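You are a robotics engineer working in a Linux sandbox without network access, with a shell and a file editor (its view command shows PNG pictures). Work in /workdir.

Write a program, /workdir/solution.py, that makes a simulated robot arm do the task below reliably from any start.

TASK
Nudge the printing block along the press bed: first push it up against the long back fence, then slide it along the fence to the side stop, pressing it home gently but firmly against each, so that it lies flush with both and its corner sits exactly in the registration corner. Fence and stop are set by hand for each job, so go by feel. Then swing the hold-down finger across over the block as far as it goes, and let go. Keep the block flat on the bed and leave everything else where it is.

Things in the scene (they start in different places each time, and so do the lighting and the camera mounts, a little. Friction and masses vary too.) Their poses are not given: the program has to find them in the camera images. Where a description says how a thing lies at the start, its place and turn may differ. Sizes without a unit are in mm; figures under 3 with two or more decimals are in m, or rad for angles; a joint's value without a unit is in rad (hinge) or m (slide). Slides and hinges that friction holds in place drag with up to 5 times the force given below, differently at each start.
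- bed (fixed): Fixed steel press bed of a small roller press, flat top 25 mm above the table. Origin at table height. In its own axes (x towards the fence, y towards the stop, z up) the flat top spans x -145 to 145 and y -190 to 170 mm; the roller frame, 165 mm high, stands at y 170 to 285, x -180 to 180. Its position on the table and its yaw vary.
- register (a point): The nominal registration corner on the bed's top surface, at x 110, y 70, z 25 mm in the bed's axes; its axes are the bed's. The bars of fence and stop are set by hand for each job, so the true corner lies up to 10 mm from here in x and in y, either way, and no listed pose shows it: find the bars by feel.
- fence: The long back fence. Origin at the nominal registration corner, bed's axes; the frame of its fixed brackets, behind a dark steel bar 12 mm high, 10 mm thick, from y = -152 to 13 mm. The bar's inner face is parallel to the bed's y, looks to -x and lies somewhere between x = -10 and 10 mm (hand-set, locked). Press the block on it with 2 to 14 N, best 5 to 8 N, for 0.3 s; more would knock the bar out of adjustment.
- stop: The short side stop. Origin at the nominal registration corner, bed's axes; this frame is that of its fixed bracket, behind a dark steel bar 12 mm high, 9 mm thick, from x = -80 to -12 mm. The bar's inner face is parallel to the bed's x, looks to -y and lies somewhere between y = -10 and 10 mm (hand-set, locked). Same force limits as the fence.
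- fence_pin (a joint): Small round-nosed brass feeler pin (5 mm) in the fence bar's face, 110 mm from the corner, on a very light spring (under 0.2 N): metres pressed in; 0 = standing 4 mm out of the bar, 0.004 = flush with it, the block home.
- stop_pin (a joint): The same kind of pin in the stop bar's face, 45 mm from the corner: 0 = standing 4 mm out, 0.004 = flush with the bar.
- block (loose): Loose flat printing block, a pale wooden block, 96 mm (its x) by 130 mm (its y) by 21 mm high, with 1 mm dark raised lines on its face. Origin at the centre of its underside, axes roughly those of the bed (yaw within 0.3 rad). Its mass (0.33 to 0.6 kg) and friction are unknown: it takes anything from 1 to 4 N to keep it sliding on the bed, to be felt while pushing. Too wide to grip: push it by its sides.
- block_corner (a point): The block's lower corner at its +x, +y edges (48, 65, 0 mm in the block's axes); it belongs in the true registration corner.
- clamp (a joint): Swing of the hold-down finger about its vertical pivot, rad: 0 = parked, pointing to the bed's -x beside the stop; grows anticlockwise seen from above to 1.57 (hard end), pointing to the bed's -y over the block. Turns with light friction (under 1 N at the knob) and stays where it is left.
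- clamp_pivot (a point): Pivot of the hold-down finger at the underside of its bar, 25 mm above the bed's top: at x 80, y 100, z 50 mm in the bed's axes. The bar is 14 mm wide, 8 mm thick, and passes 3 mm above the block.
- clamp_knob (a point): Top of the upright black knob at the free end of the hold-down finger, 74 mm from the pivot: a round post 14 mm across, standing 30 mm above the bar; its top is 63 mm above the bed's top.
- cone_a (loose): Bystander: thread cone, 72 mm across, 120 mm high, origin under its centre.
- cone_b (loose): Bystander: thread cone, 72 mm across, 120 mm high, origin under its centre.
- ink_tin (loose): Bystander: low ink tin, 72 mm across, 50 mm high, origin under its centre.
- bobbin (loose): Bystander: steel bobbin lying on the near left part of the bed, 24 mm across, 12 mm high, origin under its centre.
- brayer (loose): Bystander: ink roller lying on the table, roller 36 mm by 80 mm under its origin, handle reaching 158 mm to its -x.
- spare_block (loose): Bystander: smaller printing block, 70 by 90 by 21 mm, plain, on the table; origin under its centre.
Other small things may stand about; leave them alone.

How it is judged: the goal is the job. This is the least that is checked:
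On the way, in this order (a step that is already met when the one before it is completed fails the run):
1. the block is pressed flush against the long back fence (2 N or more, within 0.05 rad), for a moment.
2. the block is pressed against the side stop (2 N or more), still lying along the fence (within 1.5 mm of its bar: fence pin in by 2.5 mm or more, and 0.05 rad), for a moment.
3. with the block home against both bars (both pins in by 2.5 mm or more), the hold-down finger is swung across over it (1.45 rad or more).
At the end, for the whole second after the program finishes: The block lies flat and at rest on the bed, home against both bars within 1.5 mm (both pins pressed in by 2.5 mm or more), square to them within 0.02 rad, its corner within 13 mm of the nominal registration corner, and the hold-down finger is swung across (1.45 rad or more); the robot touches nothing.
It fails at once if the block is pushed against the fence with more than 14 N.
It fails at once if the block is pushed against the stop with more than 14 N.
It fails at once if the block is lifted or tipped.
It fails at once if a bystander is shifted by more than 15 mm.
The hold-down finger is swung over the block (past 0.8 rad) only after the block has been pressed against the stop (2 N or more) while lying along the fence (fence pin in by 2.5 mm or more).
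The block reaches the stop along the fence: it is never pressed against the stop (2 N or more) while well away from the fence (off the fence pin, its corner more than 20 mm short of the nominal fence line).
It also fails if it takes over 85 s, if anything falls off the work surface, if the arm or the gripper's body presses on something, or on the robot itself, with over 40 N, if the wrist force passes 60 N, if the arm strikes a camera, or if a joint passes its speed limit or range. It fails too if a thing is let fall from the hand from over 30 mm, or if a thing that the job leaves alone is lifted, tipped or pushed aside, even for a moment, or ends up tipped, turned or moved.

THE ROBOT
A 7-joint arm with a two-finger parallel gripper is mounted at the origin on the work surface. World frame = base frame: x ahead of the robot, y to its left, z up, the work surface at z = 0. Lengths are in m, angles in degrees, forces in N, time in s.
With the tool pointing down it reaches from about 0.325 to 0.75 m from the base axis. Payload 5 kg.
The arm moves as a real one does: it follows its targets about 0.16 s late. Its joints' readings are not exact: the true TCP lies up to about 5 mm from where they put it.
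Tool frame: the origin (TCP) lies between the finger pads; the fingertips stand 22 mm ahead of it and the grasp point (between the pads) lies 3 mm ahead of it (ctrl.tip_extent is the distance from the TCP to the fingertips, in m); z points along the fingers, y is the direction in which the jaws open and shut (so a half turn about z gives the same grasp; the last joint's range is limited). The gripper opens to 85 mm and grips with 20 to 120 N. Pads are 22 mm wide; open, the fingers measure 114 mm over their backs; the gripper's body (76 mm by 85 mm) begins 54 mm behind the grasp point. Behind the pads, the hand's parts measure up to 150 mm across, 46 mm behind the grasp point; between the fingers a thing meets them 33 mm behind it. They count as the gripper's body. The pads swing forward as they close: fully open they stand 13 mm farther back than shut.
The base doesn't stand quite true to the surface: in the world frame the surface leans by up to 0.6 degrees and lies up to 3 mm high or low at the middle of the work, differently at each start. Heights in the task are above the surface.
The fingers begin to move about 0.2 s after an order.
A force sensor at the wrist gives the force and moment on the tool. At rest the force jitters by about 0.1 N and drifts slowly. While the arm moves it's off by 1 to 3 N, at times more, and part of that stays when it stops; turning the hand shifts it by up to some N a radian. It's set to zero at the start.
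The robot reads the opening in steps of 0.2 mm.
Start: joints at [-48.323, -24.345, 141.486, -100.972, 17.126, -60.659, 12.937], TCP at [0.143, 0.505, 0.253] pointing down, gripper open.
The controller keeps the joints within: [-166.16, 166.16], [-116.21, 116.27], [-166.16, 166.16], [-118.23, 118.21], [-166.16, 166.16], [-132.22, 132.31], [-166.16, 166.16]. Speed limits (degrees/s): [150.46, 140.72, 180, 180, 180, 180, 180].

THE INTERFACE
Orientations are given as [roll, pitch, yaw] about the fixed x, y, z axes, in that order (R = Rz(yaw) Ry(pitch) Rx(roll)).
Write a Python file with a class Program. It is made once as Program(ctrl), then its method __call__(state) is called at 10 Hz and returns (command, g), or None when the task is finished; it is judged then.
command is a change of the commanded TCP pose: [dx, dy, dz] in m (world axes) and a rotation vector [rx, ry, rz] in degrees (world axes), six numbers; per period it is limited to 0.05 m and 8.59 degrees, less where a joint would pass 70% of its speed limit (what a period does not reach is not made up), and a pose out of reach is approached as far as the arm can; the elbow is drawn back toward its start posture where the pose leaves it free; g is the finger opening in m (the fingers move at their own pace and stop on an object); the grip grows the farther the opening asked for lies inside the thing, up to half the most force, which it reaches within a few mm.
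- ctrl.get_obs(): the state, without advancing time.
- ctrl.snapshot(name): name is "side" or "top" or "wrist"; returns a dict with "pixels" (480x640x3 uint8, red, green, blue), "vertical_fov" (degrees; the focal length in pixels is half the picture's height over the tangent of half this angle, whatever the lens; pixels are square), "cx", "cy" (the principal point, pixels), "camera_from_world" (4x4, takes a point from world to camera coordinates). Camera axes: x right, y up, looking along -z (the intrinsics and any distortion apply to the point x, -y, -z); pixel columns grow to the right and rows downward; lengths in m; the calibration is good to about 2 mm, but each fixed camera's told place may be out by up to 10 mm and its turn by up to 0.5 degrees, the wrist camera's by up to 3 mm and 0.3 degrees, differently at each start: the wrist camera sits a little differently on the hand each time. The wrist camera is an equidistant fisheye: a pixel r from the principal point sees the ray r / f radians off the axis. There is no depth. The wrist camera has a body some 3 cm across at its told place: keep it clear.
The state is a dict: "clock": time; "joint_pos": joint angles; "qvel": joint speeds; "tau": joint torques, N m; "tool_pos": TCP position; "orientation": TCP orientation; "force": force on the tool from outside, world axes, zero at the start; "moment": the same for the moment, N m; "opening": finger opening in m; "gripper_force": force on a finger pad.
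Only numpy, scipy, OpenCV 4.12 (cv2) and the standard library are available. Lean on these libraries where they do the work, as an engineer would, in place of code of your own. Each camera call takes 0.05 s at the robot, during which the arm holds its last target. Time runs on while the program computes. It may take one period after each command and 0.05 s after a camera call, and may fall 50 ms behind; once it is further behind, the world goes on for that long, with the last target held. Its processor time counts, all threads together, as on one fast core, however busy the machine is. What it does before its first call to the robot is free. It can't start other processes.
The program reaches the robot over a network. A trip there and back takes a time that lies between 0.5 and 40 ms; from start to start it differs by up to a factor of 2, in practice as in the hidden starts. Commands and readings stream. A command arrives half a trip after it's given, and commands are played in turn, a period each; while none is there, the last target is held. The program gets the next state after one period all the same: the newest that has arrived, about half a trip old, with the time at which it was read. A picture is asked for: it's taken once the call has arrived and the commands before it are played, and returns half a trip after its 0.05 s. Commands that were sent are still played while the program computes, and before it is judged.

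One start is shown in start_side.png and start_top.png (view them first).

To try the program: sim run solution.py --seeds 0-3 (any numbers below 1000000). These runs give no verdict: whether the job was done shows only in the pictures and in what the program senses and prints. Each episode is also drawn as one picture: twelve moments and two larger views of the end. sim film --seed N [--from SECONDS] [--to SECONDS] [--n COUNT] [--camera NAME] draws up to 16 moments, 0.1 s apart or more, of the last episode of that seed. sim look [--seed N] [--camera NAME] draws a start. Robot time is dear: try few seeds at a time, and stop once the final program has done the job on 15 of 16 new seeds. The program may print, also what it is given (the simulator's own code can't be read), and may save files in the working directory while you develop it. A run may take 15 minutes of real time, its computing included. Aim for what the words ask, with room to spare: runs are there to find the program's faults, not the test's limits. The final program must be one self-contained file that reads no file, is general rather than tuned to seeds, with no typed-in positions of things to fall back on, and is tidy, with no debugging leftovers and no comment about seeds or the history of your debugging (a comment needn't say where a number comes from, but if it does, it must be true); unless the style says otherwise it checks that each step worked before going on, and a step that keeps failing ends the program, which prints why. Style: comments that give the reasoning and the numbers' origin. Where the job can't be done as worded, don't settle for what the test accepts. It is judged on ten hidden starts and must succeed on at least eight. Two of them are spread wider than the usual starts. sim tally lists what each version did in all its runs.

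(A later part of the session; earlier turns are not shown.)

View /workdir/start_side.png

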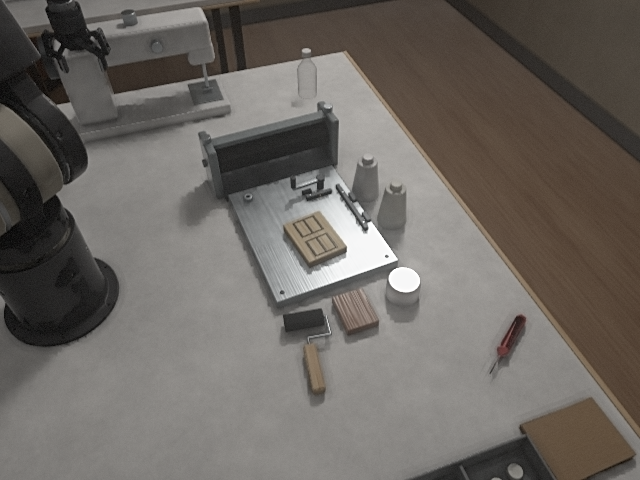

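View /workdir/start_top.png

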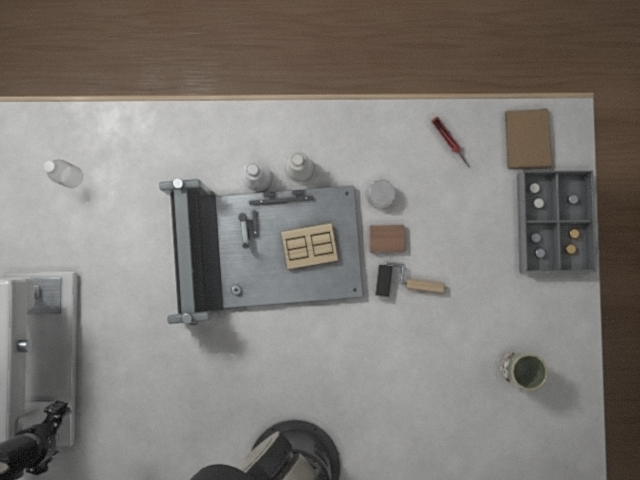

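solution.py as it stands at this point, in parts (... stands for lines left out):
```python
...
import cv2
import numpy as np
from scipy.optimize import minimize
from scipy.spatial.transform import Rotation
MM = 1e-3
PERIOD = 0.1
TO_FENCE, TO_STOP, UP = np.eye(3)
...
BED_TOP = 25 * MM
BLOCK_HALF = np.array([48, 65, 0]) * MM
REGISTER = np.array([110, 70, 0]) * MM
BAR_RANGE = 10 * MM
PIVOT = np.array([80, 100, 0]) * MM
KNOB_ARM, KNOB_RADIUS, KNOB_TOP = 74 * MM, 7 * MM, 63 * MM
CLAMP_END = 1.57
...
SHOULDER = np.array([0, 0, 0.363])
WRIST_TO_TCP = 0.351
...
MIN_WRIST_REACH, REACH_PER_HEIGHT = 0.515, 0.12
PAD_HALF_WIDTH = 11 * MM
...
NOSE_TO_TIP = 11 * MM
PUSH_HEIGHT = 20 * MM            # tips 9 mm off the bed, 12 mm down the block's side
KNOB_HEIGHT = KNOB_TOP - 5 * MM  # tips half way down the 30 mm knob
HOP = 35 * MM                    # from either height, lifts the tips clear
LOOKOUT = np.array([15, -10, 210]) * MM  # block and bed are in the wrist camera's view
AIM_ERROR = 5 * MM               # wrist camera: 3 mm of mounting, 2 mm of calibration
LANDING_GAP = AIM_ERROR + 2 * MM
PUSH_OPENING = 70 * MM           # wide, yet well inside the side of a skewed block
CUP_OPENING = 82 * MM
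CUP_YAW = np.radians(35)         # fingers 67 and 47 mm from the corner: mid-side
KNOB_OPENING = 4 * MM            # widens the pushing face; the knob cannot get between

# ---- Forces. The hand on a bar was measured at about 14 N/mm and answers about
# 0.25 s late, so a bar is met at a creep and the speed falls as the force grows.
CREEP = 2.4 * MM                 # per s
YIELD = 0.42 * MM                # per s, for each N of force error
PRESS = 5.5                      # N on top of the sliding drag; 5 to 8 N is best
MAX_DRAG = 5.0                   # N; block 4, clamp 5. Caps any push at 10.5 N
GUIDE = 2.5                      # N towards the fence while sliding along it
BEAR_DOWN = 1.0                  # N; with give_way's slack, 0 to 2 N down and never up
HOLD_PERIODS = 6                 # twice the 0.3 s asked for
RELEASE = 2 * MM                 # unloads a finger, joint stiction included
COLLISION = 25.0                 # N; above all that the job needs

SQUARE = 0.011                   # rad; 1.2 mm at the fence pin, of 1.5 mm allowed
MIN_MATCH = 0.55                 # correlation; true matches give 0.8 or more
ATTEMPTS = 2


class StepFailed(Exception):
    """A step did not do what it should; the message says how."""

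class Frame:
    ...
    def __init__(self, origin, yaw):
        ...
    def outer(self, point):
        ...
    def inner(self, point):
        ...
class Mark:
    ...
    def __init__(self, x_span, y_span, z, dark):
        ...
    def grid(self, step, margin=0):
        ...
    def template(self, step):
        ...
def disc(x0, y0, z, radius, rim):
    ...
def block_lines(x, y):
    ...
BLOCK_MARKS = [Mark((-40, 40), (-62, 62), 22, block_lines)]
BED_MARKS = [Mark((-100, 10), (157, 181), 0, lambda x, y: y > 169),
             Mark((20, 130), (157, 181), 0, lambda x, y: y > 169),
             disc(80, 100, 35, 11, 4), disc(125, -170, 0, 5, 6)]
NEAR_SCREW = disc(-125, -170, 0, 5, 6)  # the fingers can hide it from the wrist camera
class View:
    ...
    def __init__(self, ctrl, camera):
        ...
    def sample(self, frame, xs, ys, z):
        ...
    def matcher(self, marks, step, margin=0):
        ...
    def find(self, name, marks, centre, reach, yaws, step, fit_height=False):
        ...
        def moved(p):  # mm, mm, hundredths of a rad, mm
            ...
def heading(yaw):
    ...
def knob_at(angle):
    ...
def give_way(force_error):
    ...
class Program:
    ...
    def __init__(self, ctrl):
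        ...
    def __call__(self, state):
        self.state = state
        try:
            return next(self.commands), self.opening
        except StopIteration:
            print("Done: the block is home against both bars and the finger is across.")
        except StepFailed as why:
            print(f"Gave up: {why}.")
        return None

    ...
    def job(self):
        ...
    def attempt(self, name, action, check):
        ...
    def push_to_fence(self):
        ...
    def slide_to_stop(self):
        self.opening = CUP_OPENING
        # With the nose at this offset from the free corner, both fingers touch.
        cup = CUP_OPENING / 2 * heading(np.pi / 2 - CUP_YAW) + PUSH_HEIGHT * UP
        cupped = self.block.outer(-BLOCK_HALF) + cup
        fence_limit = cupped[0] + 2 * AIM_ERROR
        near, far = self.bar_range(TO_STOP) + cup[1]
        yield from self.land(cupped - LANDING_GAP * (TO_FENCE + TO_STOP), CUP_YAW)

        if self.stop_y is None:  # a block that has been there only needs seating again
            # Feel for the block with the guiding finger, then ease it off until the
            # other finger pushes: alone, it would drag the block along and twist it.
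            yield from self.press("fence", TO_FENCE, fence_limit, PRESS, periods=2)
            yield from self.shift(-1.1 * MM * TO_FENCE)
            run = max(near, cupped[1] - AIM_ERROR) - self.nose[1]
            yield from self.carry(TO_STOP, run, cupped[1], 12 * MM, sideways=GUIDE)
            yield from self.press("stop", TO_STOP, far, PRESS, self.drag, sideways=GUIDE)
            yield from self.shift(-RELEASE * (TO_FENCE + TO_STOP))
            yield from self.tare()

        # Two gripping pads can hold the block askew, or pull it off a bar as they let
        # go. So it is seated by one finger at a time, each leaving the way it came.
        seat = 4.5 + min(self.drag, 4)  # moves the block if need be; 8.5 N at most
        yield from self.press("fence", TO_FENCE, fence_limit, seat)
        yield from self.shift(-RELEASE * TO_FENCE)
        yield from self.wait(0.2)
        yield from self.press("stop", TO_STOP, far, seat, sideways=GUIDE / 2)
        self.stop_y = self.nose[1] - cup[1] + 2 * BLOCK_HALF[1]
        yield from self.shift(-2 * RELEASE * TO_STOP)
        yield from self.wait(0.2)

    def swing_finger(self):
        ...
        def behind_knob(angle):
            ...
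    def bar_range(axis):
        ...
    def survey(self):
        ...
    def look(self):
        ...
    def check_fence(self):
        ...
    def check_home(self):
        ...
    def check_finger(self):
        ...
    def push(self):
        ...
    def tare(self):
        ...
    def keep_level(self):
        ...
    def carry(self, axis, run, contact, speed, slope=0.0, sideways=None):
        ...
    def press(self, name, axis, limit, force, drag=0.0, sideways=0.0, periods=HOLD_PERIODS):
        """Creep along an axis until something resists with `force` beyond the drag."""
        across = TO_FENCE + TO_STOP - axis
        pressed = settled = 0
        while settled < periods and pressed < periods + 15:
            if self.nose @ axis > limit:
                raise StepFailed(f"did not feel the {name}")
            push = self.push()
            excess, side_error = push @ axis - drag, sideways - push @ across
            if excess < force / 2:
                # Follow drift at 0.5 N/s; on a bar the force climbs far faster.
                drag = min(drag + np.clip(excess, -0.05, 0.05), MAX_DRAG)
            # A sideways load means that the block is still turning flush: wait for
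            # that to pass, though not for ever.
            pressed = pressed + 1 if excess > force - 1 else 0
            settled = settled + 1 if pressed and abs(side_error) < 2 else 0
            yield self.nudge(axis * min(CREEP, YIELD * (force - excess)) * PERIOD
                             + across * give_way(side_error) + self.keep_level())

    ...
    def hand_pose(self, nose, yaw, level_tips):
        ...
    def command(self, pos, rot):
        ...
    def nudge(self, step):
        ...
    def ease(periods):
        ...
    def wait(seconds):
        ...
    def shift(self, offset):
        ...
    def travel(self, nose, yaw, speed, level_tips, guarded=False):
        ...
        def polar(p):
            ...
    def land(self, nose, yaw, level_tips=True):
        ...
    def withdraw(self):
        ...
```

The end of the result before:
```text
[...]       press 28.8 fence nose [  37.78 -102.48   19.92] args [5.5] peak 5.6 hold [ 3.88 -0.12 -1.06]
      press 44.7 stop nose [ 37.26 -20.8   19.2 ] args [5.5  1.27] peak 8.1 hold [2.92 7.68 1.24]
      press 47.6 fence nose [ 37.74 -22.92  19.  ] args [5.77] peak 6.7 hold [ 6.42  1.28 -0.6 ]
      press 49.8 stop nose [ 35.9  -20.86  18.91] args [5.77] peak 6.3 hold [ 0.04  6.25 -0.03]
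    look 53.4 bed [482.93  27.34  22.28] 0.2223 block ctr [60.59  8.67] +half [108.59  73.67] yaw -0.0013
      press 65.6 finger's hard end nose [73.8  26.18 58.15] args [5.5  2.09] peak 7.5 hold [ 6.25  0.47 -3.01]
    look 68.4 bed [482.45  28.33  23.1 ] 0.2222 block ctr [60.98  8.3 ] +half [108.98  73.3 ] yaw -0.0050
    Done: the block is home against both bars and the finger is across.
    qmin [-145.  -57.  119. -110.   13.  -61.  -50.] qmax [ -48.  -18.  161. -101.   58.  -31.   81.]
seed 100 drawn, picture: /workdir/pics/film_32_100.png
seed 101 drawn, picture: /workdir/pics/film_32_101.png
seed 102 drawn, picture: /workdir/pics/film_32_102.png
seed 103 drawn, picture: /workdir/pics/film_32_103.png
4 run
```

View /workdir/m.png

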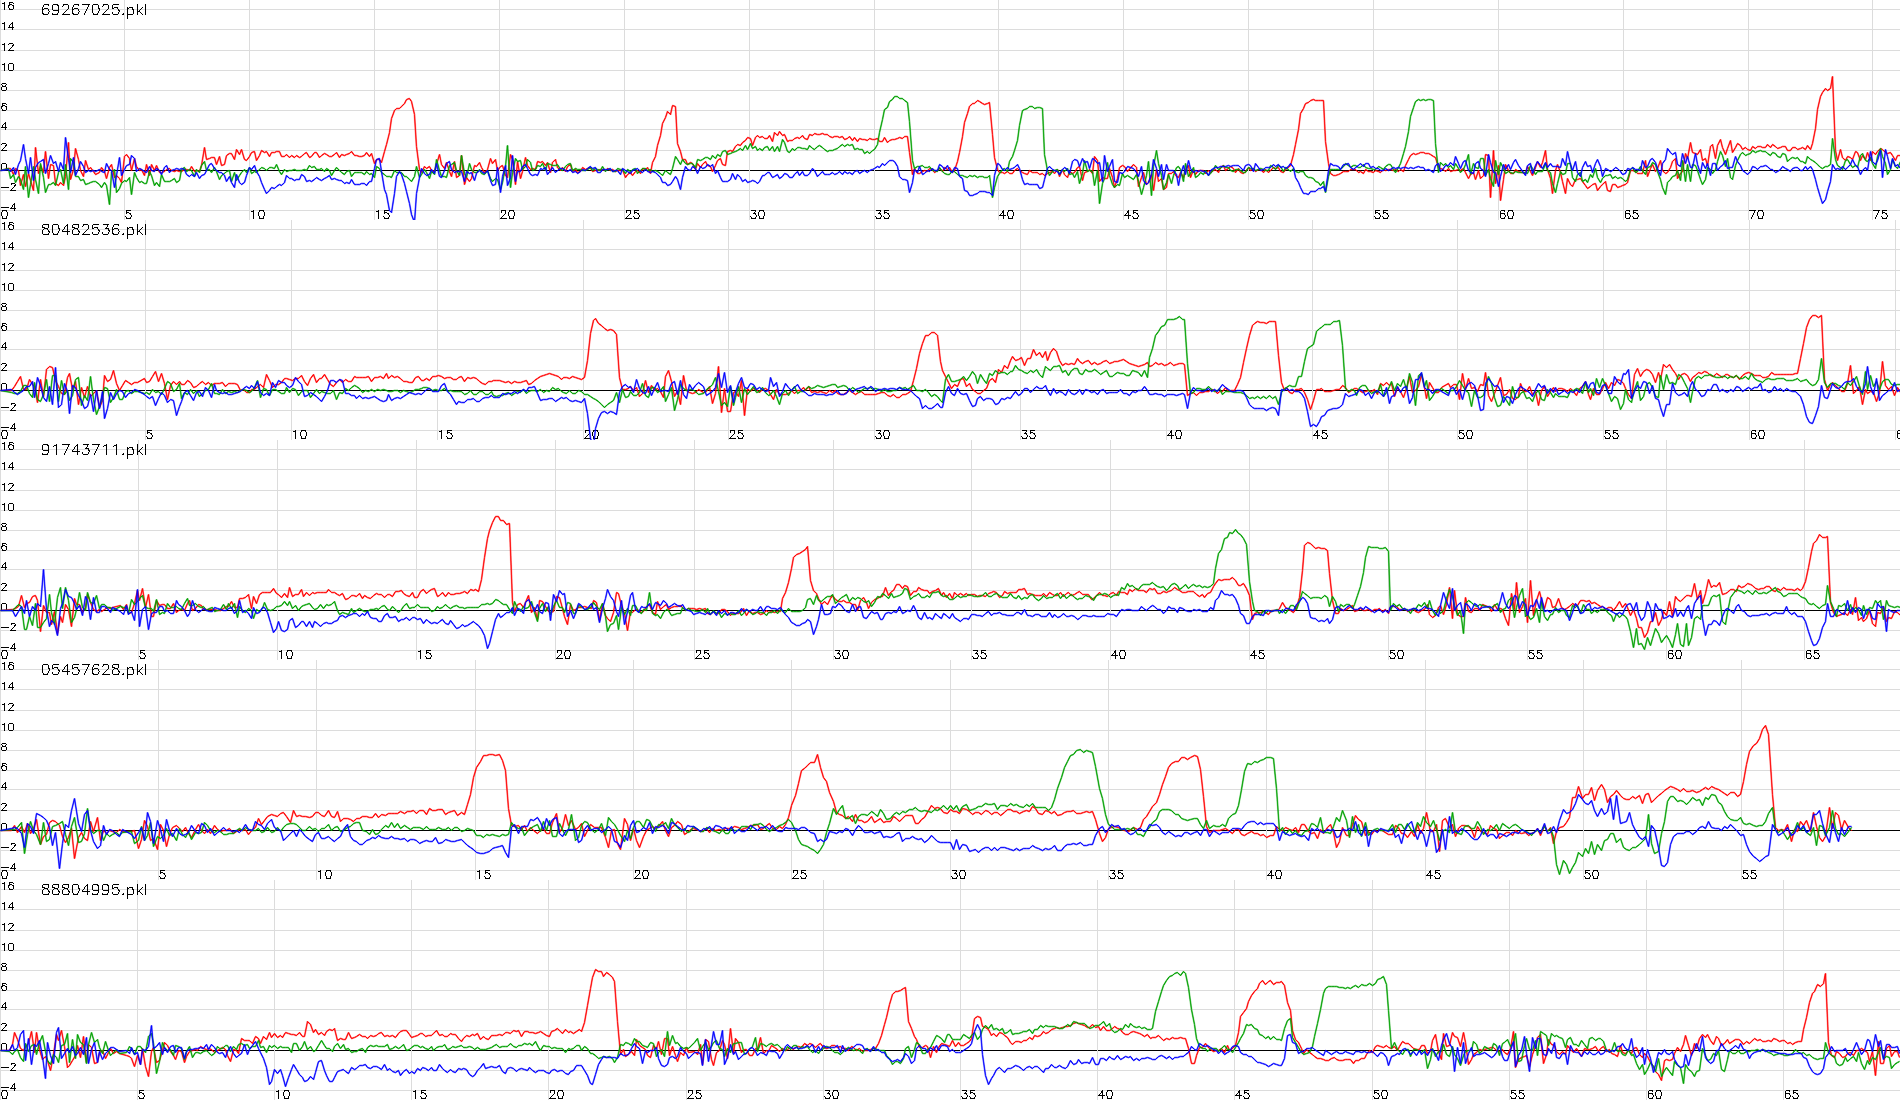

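```bash
cd /workdir; cat > patch3.py <<'E'
s=open('solution.py').read()
def rep(a,b):
    global s
    assert s.count(a)==1,a
    s=s.replace(a,b)
rep("self.shift(-1.1 * MM * TO_FENCE)","self.shift(-RELEASE * TO_FENCE)")
rep('''            print("Done: the block is home against both bars and the finger is across.")
''','''            x, y, _ = (self.block.outer(BLOCK_HALF) - REGISTER) / MM
            print(f"Done: block home, its corner {x:+.1f}, {y:+.1f} mm from nominal, "
                  f"{self.block.yaw:+.3f} rad from square; finger at {self.finger_angle:.2f} rad.")
''')
rep("# N; with give_way's slack, 0 to 2 N down and never up","# N; with give_way's slack, the aim is 0 to 2 N down")
rep("# correlation; true matches give 0.8 or more","# correlation; true matches give about 0.8 or more")
rep("# N; block 4, clamp 5. Caps any push at 10.5 N","# N; block 4, clamp 5. No push aims above 10.5 N")
open('solution.py','w').write(s)
E
python3 patch3.py && sed -n 15,75p solution.py && sed -n 185,345p solution.py && sim run solution.py --seeds 200-203
```

```text
from scipy.optimize import minimize
from scipy.spatial.transform import Rotation

MM = 1e-3
PERIOD = 0.1
TO_FENCE, TO_STOP, UP = np.eye(3)

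# ---- The scene, from the task's description.
BED_TOP = 25 * MM
BLOCK_HALF = np.array([48, 65, 0]) * MM
REGISTER = np.array([110, 70, 0]) * MM
BAR_RANGE = 10 * MM
PIVOT = np.array([80, 100, 0]) * MM
KNOB_ARM, KNOB_RADIUS, KNOB_TOP = 74 * MM, 7 * MM, 63 * MM
CLAMP_END = 1.57

# ---- The arm. Shoulder height and wrist length were fitted to its joint readings.
SHOULDER = np.array([0, 0, 0.363])
WRIST_TO_TCP = 0.351
# The elbow jams at -118 degrees. To stay some degrees clear, the wrist keeps this far
# from the shoulder at bed level, and farther higher up, where the elbow folds more.
MIN_WRIST_REACH, REACH_PER_HEIGHT = 0.515, 0.12
PAD_HALF_WIDTH = 11 * MM

# ---- Placing the hand. Its "nose" is the point midway between the pads' front
# edges, NOSE_TO_TIP above the fingertips: that is where things are pushed.
NOSE_TO_TIP = 11 * MM
PUSH_HEIGHT = 20 * MM            # tips 9 mm off the bed, 12 mm down the block's side
KNOB_HEIGHT = KNOB_TOP - 5 * MM  # tips half way down the 30 mm knob
HOP = 35 * MM                    # from either height, lifts the tips clear
LOOKOUT = np.array([15, -10, 210]) * MM  # block and bed are in the wrist camera's view
AIM_ERROR = 5 * MM               # wrist camera: 3 mm of mounting, 2 mm of calibration
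LANDING_GAP = AIM_ERROR + 2 * MM
PUSH_OPENING = 70 * MM           # wide, yet well inside the side of a skewed block
CUP_OPENING = 82 * MM
CUP_YAW = np.radians(35)         # fingers 67 and 47 mm from the corner: mid-side
KNOB_OPENING = 4 * MM            # widens the pushing face; the knob cannot get between

# ---- Forces. The hand on a bar was measured at about 14 N/mm and answers about
# 0.25 s late, so a bar is met at a creep and the speed falls as the force grows.
CREEP = 2.4 * MM                 # per s
YIELD = 0.42 * MM                # per s, for each N of force error
PRESS = 5.5                      # N on top of the sliding drag; 5 to 8 N is best
MAX_DRAG = 5.0                   # N; block 4, clamp 5. No push aims above 10.5 N
GUIDE = 2.5                      # N towards the fence while sliding along it
BEAR_DOWN = 1.0                  # N; with give_way's slack, the aim is 0 to 2 N down
HOLD_PERIODS = 6                 # twice the 0.3 s asked for
RELEASE = 2 * MM                 # unloads a finger, joint stiction included
COLLISION = 25.0                 # N; above all that the job needs

SQUARE = 0.011                   # rad; 1.2 mm at the fence pin, of 1.5 mm allowed
MIN_MATCH = 0.55                 # correlation; true matches give about 0.8 or more
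ATTEMPTS = 2


class StepFailed(Exception):
    """A step did not do what it should; the message says how."""


class Frame:
    """An upright frame, given by its origin and yaw in an outer frame."""

# ---------------------------------------------------------------- the program

def heading(yaw):
    return np.array([np.cos(yaw), np.sin(yaw), 0])


def knob_at(angle):
    return PIVOT - KNOB_ARM * heading(angle)


def give_way(force_error):
    """One period's move to work off a force error. The first 1 N may be sensor drift."""
    return YIELD * PERIOD * (force_error - np.clip(force_error, -1, 1))


class Program:
    """Every motion is a generator that yields one command per period."""

    def __init__(self, ctrl):
        self.ctrl = ctrl
        self.state = None
        self.opening = PUSH_OPENING
        self.pos = self.rot = None                   # commanded TCP pose, world
        self.nose = self.yaw = self.level_tips = None  # the same, as hand_pose takes it
        self.landed_z = None                         # nose height of the current push
        self.bed = None                              # world frame of the bed's top
        self.block = None                            # its frame, from the latest look
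        self.fence_x = self.stop_y = None            # the bars' faces, once found
        self.finger_angle = None                     # where its hard end was felt
        self.bias = np.zeros(3)                      # force reading with nothing touched
        self.drag = 2.5                              # N; mid-range until it is felt
        self.commands = self.job()

    def __call__(self, state):
        self.state = state
        try:
            return next(self.commands), self.opening
        except StopIteration:
            x, y, _ = (self.block.outer(BLOCK_HALF) - REGISTER) / MM
            print(f"Done: block home, its corner {x:+.1f}, {y:+.1f} mm from nominal, "
                  f"{self.block.yaw:+.3f} rad from square; finger at {self.finger_angle:.2f} rad.")
        except StepFailed as why:
            print(f"Gave up: {why}.")
        return None

    # ---- the job

    def job(self):
        self.pos = np.array(self.state["tool_pos"])
        self.rot = Rotation.from_euler("xyz", self.state["orientation"], degrees=True)
        self.survey()
        yield from self.look()
        yield from self.attempt("pushing to the fence", self.push_to_fence, self.check_fence)
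        yield from self.attempt("sliding to the stop", self.slide_to_stop, self.check_home)
        yield from self.attempt("swinging the finger", self.swing_finger, self.check_finger)
        self.check_home()

    def attempt(self, name, action, check):
        """Do a step, let go, look and check; a step that fails is tried again."""
        for _ in range(ATTEMPTS):
            try:
                yield from action()
                trouble = None
            except StepFailed as why:
                trouble = why
            yield from self.withdraw()
            yield from self.look()
            if trouble is None:
                try:
                    return check()
                except StepFailed as why:
                    trouble = why
            print(f"{name}: {trouble}")
        raise StepFailed(f"{name} failed {ATTEMPTS} times")

    def push_to_fence(self):
        self.opening = PUSH_OPENING
        side = self.block.outer(-BLOCK_HALF[0] * TO_FENCE) + PUSH_HEIGHT * UP
        # A skewed side reaches back towards one finger (whose pad is 8 mm thick).
        skew = (PUSH_OPENING / 2 + 8 * MM) * abs(np.tan(self.block.yaw))
        yield from self.land(side - (skew + LANDING_GAP) * TO_FENCE, 0)

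        # Steering in behind the block's centre squares it sooner. The fence ends at
        # y = -82 mm, so the centre is also steered 20 mm clear of that. A slope of
        # 0.4 is gentle enough for the pads not to slip.
        near, far = self.bar_range(TO_FENCE)
        run = max(near, side[0] - AIM_ERROR) - self.nose[0]
        across = np.clip(max(self.block.origin[1], -62 * MM) - side[1], -0.4 * run, 0.4 * run)
        yield from self.carry(TO_FENCE, run, side[0], 16 * MM, slope=across / run)
        yield from self.press("fence", TO_FENCE, far, PRESS, self.drag)

    def slide_to_stop(self):
        self.opening = CUP_OPENING
        # With the nose at this offset from the free corner, both fingers touch.
        cup = CUP_OPENING / 2 * heading(np.pi / 2 - CUP_YAW) + PUSH_HEIGHT * UP
        cupped = self.block.outer(-BLOCK_HALF) + cup
        fence_limit = cupped[0] + 2 * AIM_ERROR
        near, far = self.bar_range(TO_STOP) + cup[1]
        yield from self.land(cupped - LANDING_GAP * (TO_FENCE + TO_STOP), CUP_YAW)

        if self.stop_y is None:  # a block that has been there only needs seating again
            # Feel for the block with the guiding finger, then ease it off until the
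            # other finger pushes: alone, it would drag the block along and twist it.
            yield from self.press("fence", TO_FENCE, fence_limit, PRESS, periods=2)
            yield from self.shift(-RELEASE * TO_FENCE)
            run = max(near, cupped[1] - AIM_ERROR) - self.nose[1]
            yield from self.carry(TO_STOP, run, cupped[1], 12 * MM, sideways=GUIDE)
            yield from self.press("stop", TO_STOP, far, PRESS, self.drag, sideways=GUIDE)
            yield from self.shift(-RELEASE * (TO_FENCE + TO_STOP))
            yield from self.tare()

        # Two gripping pads can hold the block askew, or pull it off a bar as they let
        # go. So it is seated by one finger at a time, each leaving the way it came.
        seat = 4.5 + min(self.drag, 4)  # moves the block if need be; 8.5 N at most
        yield from self.press("fence", TO_FENCE, fence_limit, seat)
        yield from self.shift(-RELEASE * TO_FENCE)
        yield from self.wait(0.2)
        yield from self.press("stop", TO_STOP, far, seat, sideways=GUIDE / 2)
        self.stop_y = self.nose[1] - cup[1] + 2 * BLOCK_HALF[1]
        yield from self.shift(-2 * RELEASE * TO_STOP)
        yield from self.wait(0.2)

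    def swing_finger(self):
        """The hand turns with the knob, its camera leading, away from the roller."""
        def behind_knob(angle):
            return knob_at(angle) - KNOB_RADIUS * heading(angle - np.pi / 2) + KNOB_HEIGHT * UP

        self.opening = KNOB_OPENING
        # Starting behind the parked position, the sweep meets the knob wherever it is.
        start = -LANDING_GAP / KNOB_ARM
        yield from self.land(behind_knob(start), start - np.pi / 2, level_tips=False)
        drags = []
        for angle in start + (CLAMP_END - LANDING_GAP / KNOB_ARM - start) * self.ease(40):
            self.yaw = angle - np.pi / 2
            yield self.nudge(behind_knob(angle) - self.nose)
            drags.append(self.push() @ heading(self.yaw))
            if drags[-1] > 2.5 * MAX_DRAG:
                raise StepFailed(f"the finger is blocked at {angle:.2f} rad")
        # The last few mm of the arc are as good as straight.
        end = behind_knob(CLAMP_END)[0]
        yield from self.press("finger's hard end", TO_FENCE, end + 2 * AIM_ERROR, PRESS,
                              np.median(drags[-8:]), periods=3)
        self.finger_angle = CLAMP_END + (self.nose[0] - end) / KNOB_ARM

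    @staticmethod
    def bar_range(axis):
        """Nearest and farthest place of the block's pushed side when it meets a bar."""
        nominal = (REGISTER - 2 * BLOCK_HALF) @ axis
        return nominal + np.array([-1, 1]) * (BAR_RANGE + AIM_ERROR)

    # ---- looking and checking

    def survey(self):
        """Find the block anywhere within reach ahead, then the bed around it."""
        view = View(self.ctrl, "top")
        block = view.find("block", BLOCK_MARKS, [0.5, 0, BED_TOP], 400, np.arange(-1.2, 1.2, 0.06), 3)
        self.bed = view.find("bed", BED_MARKS + [NEAR_SCREW], block.origin, 150,
                             block.yaw + np.arange(-0.5, 0.5, 0.02), 3)

    def look(self):
seed 200: ran (68.6 s, 0.55 s of it while the program computed)
  peaks (forces smoothed over 0.04 s; joint_speed as a share of its limit): {'wrist_N': 8.71, 'joint_speed': 0.32}
  printed:
    Done: block home, its corner +5.4, +4.6 mm from nominal, -0.005 rad from square; finger at 1.57 rad.
seed 201: ran (68.07 s, 0.31 s of it while the program computed)
  peaks (forces smoothed over 0.04 s; joint_speed as a share of its limit): {'wrist_N': 9.34, 'joint_speed': 0.32}
  printed:
    Done: block home, its corner +1.0, +0.3 mm from nominal, -0.000 rad from square; finger at 1.58 rad.
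seed 202: ran (73.23 s, 0.37 s of it while the program computed)
  peaks (forces smoothed over 0.04 s; joint_speed as a share of its limit): {'wrist_N': 9.28, 'joint_speed': 0.29}
  printed:
    Done: block home, its corner -4.7, +10.0 mm from nominal, -0.004 rad from square; finger at 1.61 rad.
seed 203: ran (69.19 s, 0.53 s of it while the program computed)
  peaks (forces smoothed over 0.04 s; joint_speed as a share of its limit): {'wrist_N': 9.66, 'joint_speed': 0.32}
  printed:
    Done: block home, its corner +1.3, +4.3 mm from nominal, -0.003 rad from square; finger at 1.58 rad.
seed 200 drawn, picture: /workdir/pics/film_36_200.png
seed 201 drawn, picture: /workdir/pics/film_36_201.png
seed 202 drawn, picture: /workdir/pics/film_36_202.png
seed 203 drawn, picture: /workdir/pics/film_36_203.png
4 run
```

View /workdir/pics/film_36_202.png

```bash
cd /workdir; sim film --seed 202 --from 34 --to 70 --n 12 --camera wrist
```

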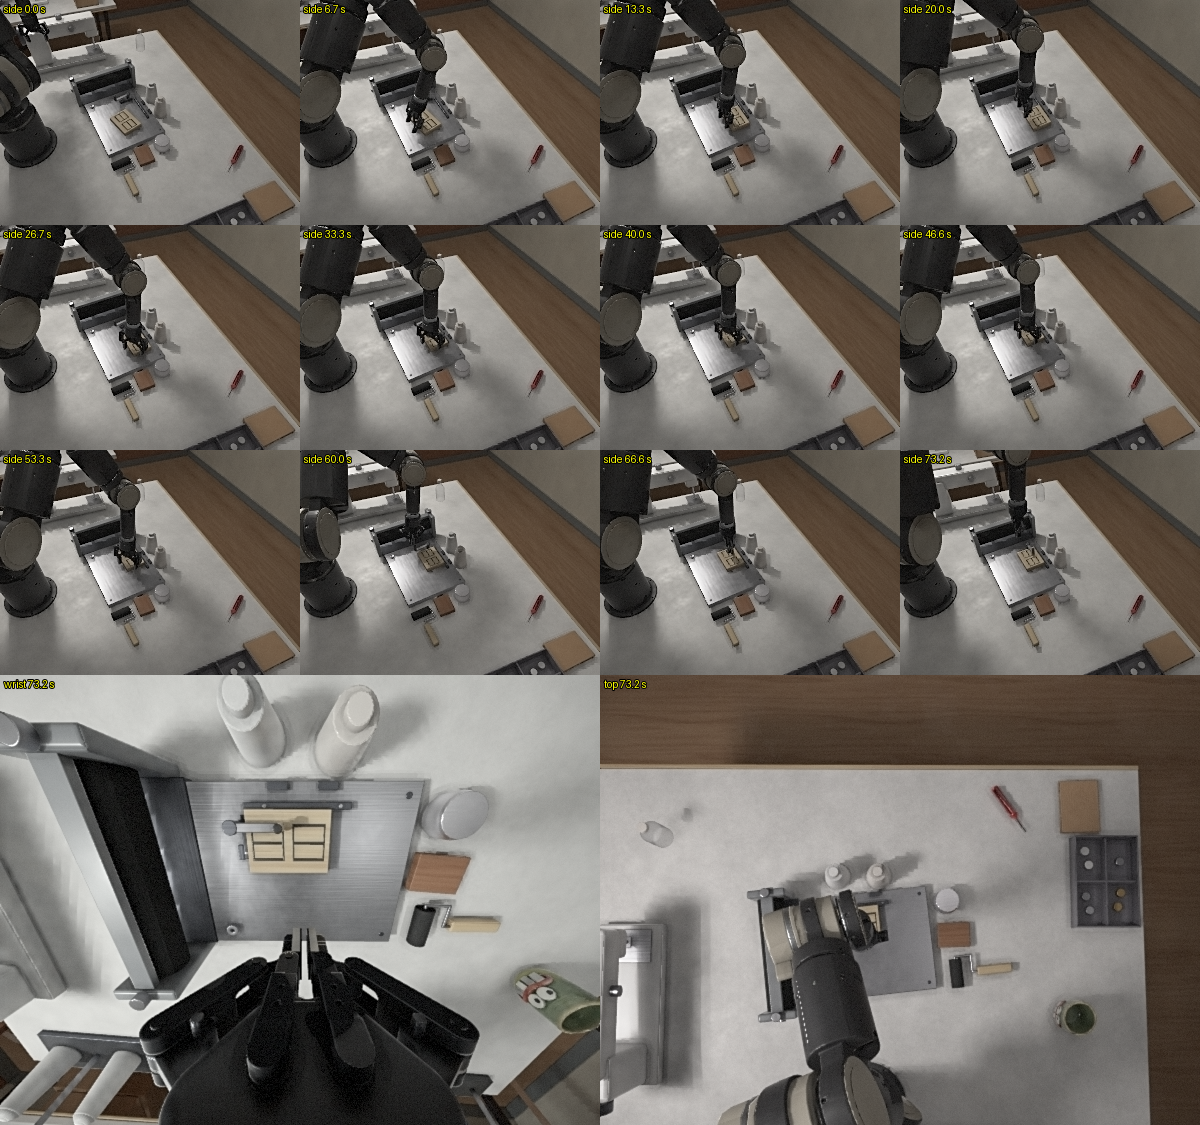

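```text
picture: /workdir/pics/part_1_202.png
```

```bash
cd /workdir; cat > patch4.py <<'E'
s=open('solution.py').read()
def rep(a,b):
    global s
    assert s.count(a)==1,a
    s=s.replace(a,b)
rep("drag = min(drag + np.clip(excess, -0.05, 0.05), MAX_DRAG)","drag = min(drag + np.clip(excess, -0.05, 0.05), MAX_PUSH - force)")
rep("MAX_DRAG = 5.0                   # N; block 4, clamp 5. No push aims above 10.5 N\n","MAX_DRAG = 5.0                   # N; the block drags with up to 4, the finger 5\nMAX_PUSH = MAX_DRAG + PRESS      # N; leaves room for overshoot below the bars' 14\n")
rep("# moves the block if need be; 8.5 N at most","# N; enough to move the block if need be")
rep("# The hand on a bar was measured at about 14 N/mm" if False else "measured at about 14 N/mm and answers about","measured at 11 to 14 N/mm and answers about")
open('solution.py','w').write(s)
E
python3 patch4.py && sim run solution.py --seeds 300-307 | grep -v drawn
```

View /workdir/pics/part_1_202.png

```text
seed 300: ran (67.83 s, 0.47 s of it while the program computed)
  peaks (forces smoothed over 0.04 s; joint_speed as a share of its limit): {'wrist_N': 9.25, 'joint_speed': 0.32}
  printed:
    Done: block home, its corner -7.2, +7.6 mm from nominal, -0.004 rad from square; finger at 1.58 rad.
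seed 301: ran (68.77 s, 0.41 s of it while the program computed)
  peaks (forces smoothed over 0.04 s; joint_speed as a share of its limit): {'wrist_N': 8.46, 'joint_speed': 0.32}
  printed:
    Done: block home, its corner -4.1, +6.5 mm from nominal, -0.001 rad from square; finger at 1.60 rad.
seed 302: ran (75.84 s, 0.49 s of it while the program computed)
  peaks (forces smoothed over 0.04 s; joint_speed as a share of its limit): {'wrist_N': 10.55, 'joint_speed': 0.29}
  printed:
    Done: block home, its corner +3.8, +3.7 mm from nominal, -0.001 rad from square; finger at 1.60 rad.
seed 303: ran (68.8 s, 0.54 s of it while the program computed)
  peaks (forces smoothed over 0.04 s; joint_speed as a share of its limit): {'wrist_N': 8.94, 'joint_speed': 0.33}
  printed:
    Done: block home, its corner -1.8, +5.0 mm from nominal, -0.006 rad from square; finger at 1.55 rad.
seed 304: ran (56.38 s, 0.43 s of it while the program computed)
  peaks (forces smoothed over 0.04 s; joint_speed as a share of its limit): {'wrist_N': 8.77, 'joint_speed': 0.31}
  printed:
    Done: block home, its corner -7.1, -9.1 mm from nominal, -0.000 rad from square; finger at 1.56 rad.
seed 305: ran (62.07 s, 0.41 s of it while the program computed)
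  peaks (forces smoothed over 0.04 s; joint_speed as a share of its limit): {'wrist_N': 9.29, 'joint_speed': 0.32}
  printed:
    Done: block home, its corner -6.6, -8.9 mm from nominal, -0.002 rad from square; finger at 1.58 rad.
seed 306: ran (64.29 s, 0.53 s of it while the program computed)
  peaks (forces smoothed over 0.04 s; joint_speed as a share of its limit): {'wrist_N': 8.55, 'joint_speed': 0.29}
  printed:
    Done: block home, its corner -4.3, -8.9 mm from nominal, -0.000 rad from square; finger at 1.59 rad.
seed 307: ran (75.03 s, 0.48 s of it while the program computed)
  peaks (forces smoothed over 0.04 s; joint_speed as a share of its limit): {'wrist_N': 10.08, 'joint_speed': 0.32}
  printed:
    Done: block home, its corner +9.4, +8.5 mm from nominal, -0.001 rad from square; finger at 1.56 rad.
8 run
```

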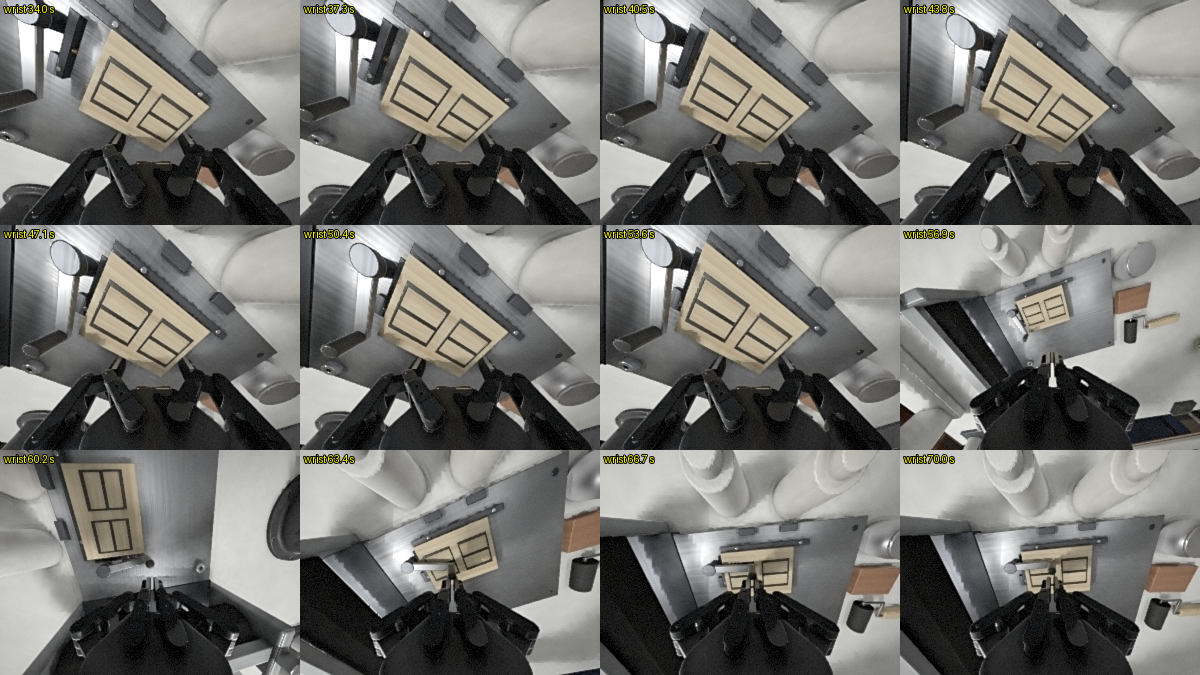

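```bash
cd /workdir; sim run solution.py --seeds 308-315 | grep -v drawn; python3 -c "
import cv2,numpy as np,glob
ims=[cv2.imread(glob.glob(f'pics/film_*_{s}.png')[0])[675:975,110:530] for s in range(300,316)]
cv2.imwrite('m.png',np.vstack([np.hstack(ims[i:i+4]) for i in range(0,16,4)]))"; sim tally
```

View /workdir/m.png

```text
seed 308: ran (64.06 s, 0.4 s of it while the program computed)
  peaks (forces smoothed over 0.04 s; joint_speed as a share of its limit): {'wrist_N': 8.66, 'joint_speed': 0.32}
  printed:
    Done: block home, its corner +3.5, -3.1 mm from nominal, -0.003 rad from square; finger at 1.53 rad.
seed 309: ran (69.93 s, 0.47 s of it while the program computed)
  peaks (forces smoothed over 0.04 s; joint_speed as a share of its limit): {'wrist_N': 8.56, 'joint_speed': 0.3}
  printed:
    Done: block home, its corner +6.3, +2.0 mm from nominal, +0.001 rad from square; finger at 1.56 rad.
seed 310: ran (64.35 s, 0.6 s of it while the program computed)
  peaks (forces smoothed over 0.04 s; joint_speed as a share of its limit): {'wrist_N': 9.76, 'joint_speed': 0.32}
  printed:
    Done: block home, its corner +0.4, -4.0 mm from nominal, -0.005 rad from square; finger at 1.56 rad.
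seed 311: ran (73.85 s, 0.49 s of it while the program computed)
  peaks (forces smoothed over 0.04 s; joint_speed as a share of its limit): {'wrist_N': 9.54, 'joint_speed': 0.32}
  printed:
    Done: block home, its corner +6.3, +9.5 mm from nominal, -0.004 rad from square; finger at 1.56 rad.
seed 312: ran (66.01 s, 0.55 s of it while the program computed)
  peaks (forces smoothed over 0.04 s; joint_speed as a share of its limit): {'wrist_N': 9.81, 'joint_speed': 0.31}
  printed:
    Done: block home, its corner -6.8, +1.8 mm from nominal, -0.003 rad from square; finger at 1.57 rad.
seed 313: ran (62.18 s, 0.62 s of it while the program computed)
  peaks (forces smoothed over 0.04 s; joint_speed as a share of its limit): {'wrist_N': 8.07, 'joint_speed': 0.31}
  printed:
    Done: block home, its corner +1.1, -7.4 mm from nominal, -0.002 rad from square; finger at 1.54 rad.
seed 314: ran (60.83 s, 0.68 s of it while the program computed)
  peaks (forces smoothed over 0.04 s; joint_speed as a share of its limit): {'wrist_N': 9.2, 'joint_speed': 0.3}
  printed:
    Done: block home, its corner -6.1, -9.3 mm from nominal, -0.004 rad from square; finger at 1.56 rad.
seed 315: ran (73.6 s, 0.64 s of it while the program computed)
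  peaks (forces smoothed over 0.04 s; joint_speed as a share of its limit): {'wrist_N': 8.78, 'joint_speed': 0.31}
  printed:
    Done: block home, its corner +8.8, +8.4 mm from nominal, -0.003 rad from square; finger at 1.59 rad.
8 run
version 1, probe.py: 1 runs, on seeds 1; peak wrist force 1 N, highest fall 0 mm, largest shift of a thing to be left alone 0 mm
version 2, probe2.py: 12 runs, on seeds 0-11; peak wrist force 0 N, highest fall 0 mm, largest shift of a thing to be left alone 0 mm
version 3, dev.py: 1 runs, on seeds 1; peak wrist force 23 N, highest fall 0 mm, largest shift of a thing to be left alone 0 mm
version 4, probe3.py: 1 runs, on seeds 1; peak wrist force 1 N, highest fall 0 mm, largest shift of a thing to be left alone 0 mm
version 5, dev.py: 8 runs, on seeds 2-7; peak wrist force 10 N, highest fall 0 mm, largest shift of a thing to be left alone 0 mm
version 6, dev.py: 4 runs, on seeds 5,8,10-11; peak wrist force 11 N, highest fall 0 mm, largest shift of a thing to be left alone 0 mm
version 7, inj.py: 1 runs, on seeds 8; peak wrist force 8 N, highest fall 0 mm, largest shift of a thing to be left alone 0 mm
version 8, dev.py: 4 runs, on seeds 100-103; peak wrist force 11 N, highest fall 0 mm, largest shift of a thing to be left alone 0 mm
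version 9, solution.py: 4 runs, on seeds 200-203; peak wrist force 10 N, highest fall 0 mm, largest shift of a thing to be left alone 0 mm
version 10, solution.py as it stands: 16 runs, on seeds 300-315; peak wrist force 11 N, highest fall 0 mm, largest shift of a thing to be left alone 0 mm
```

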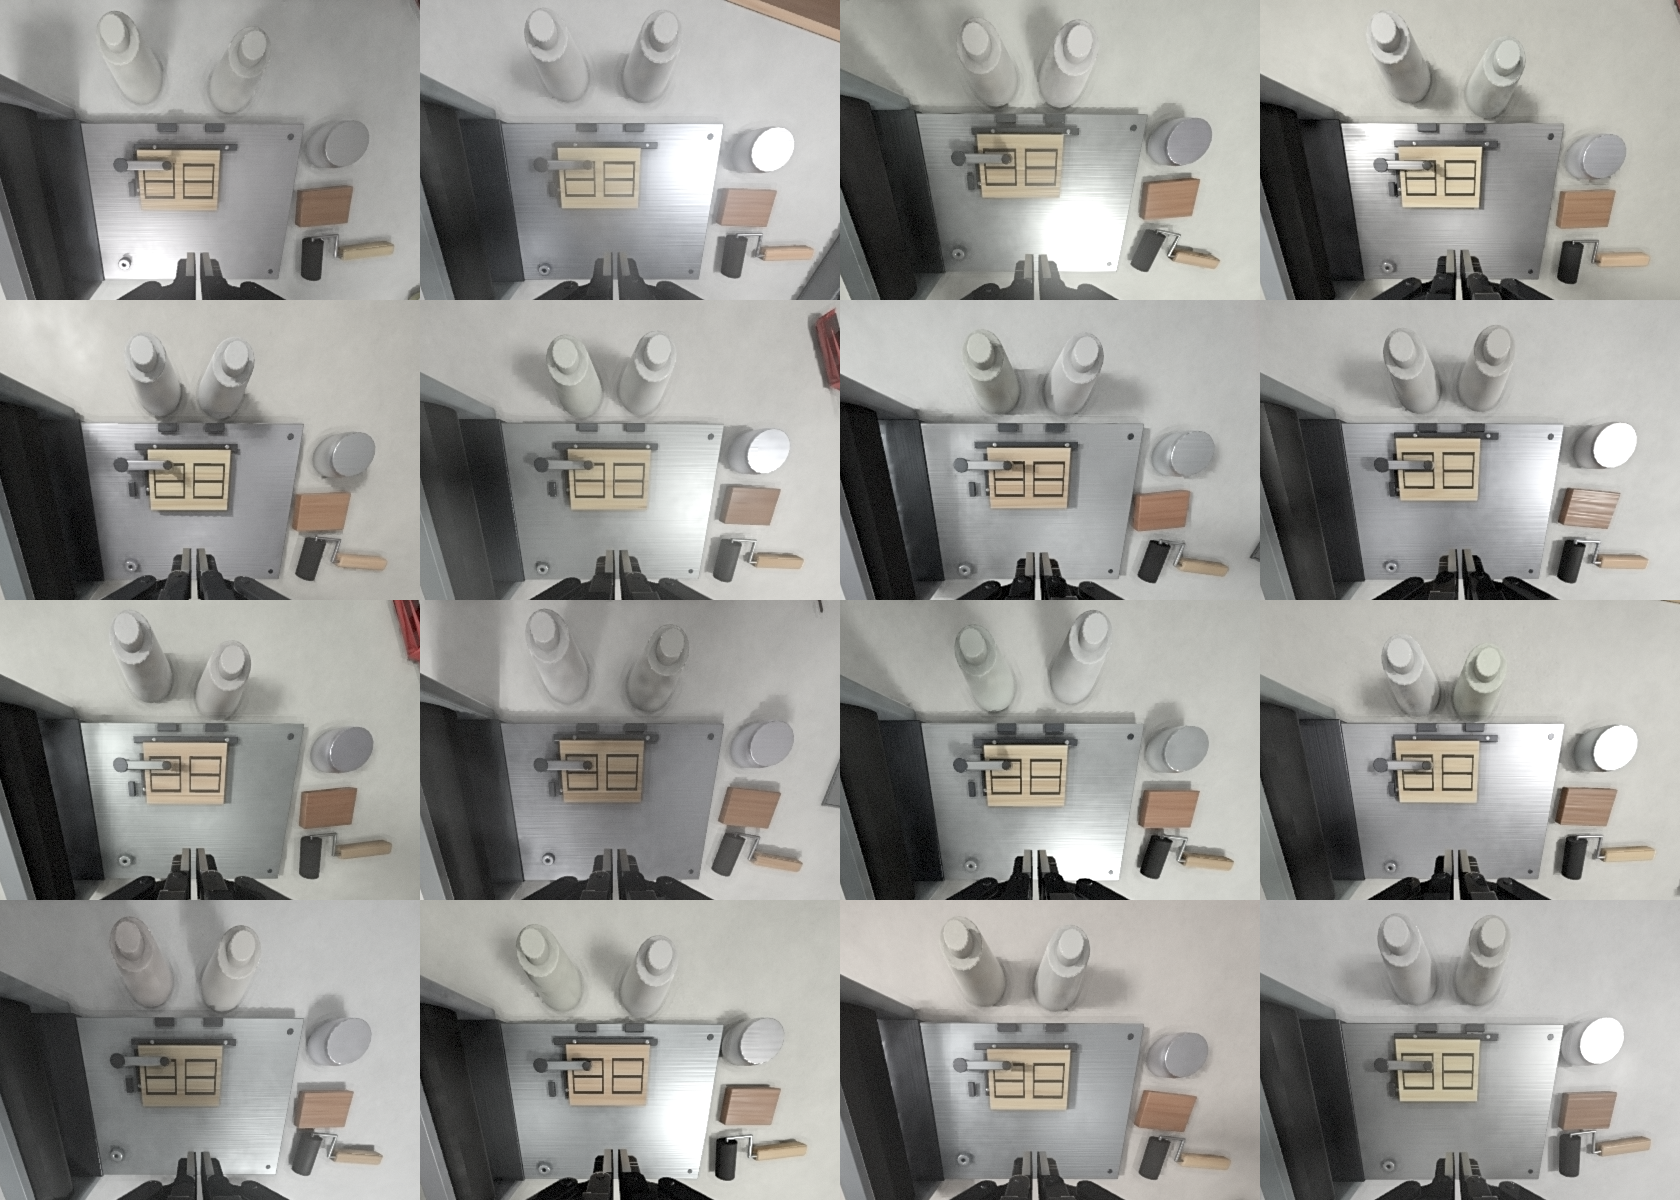

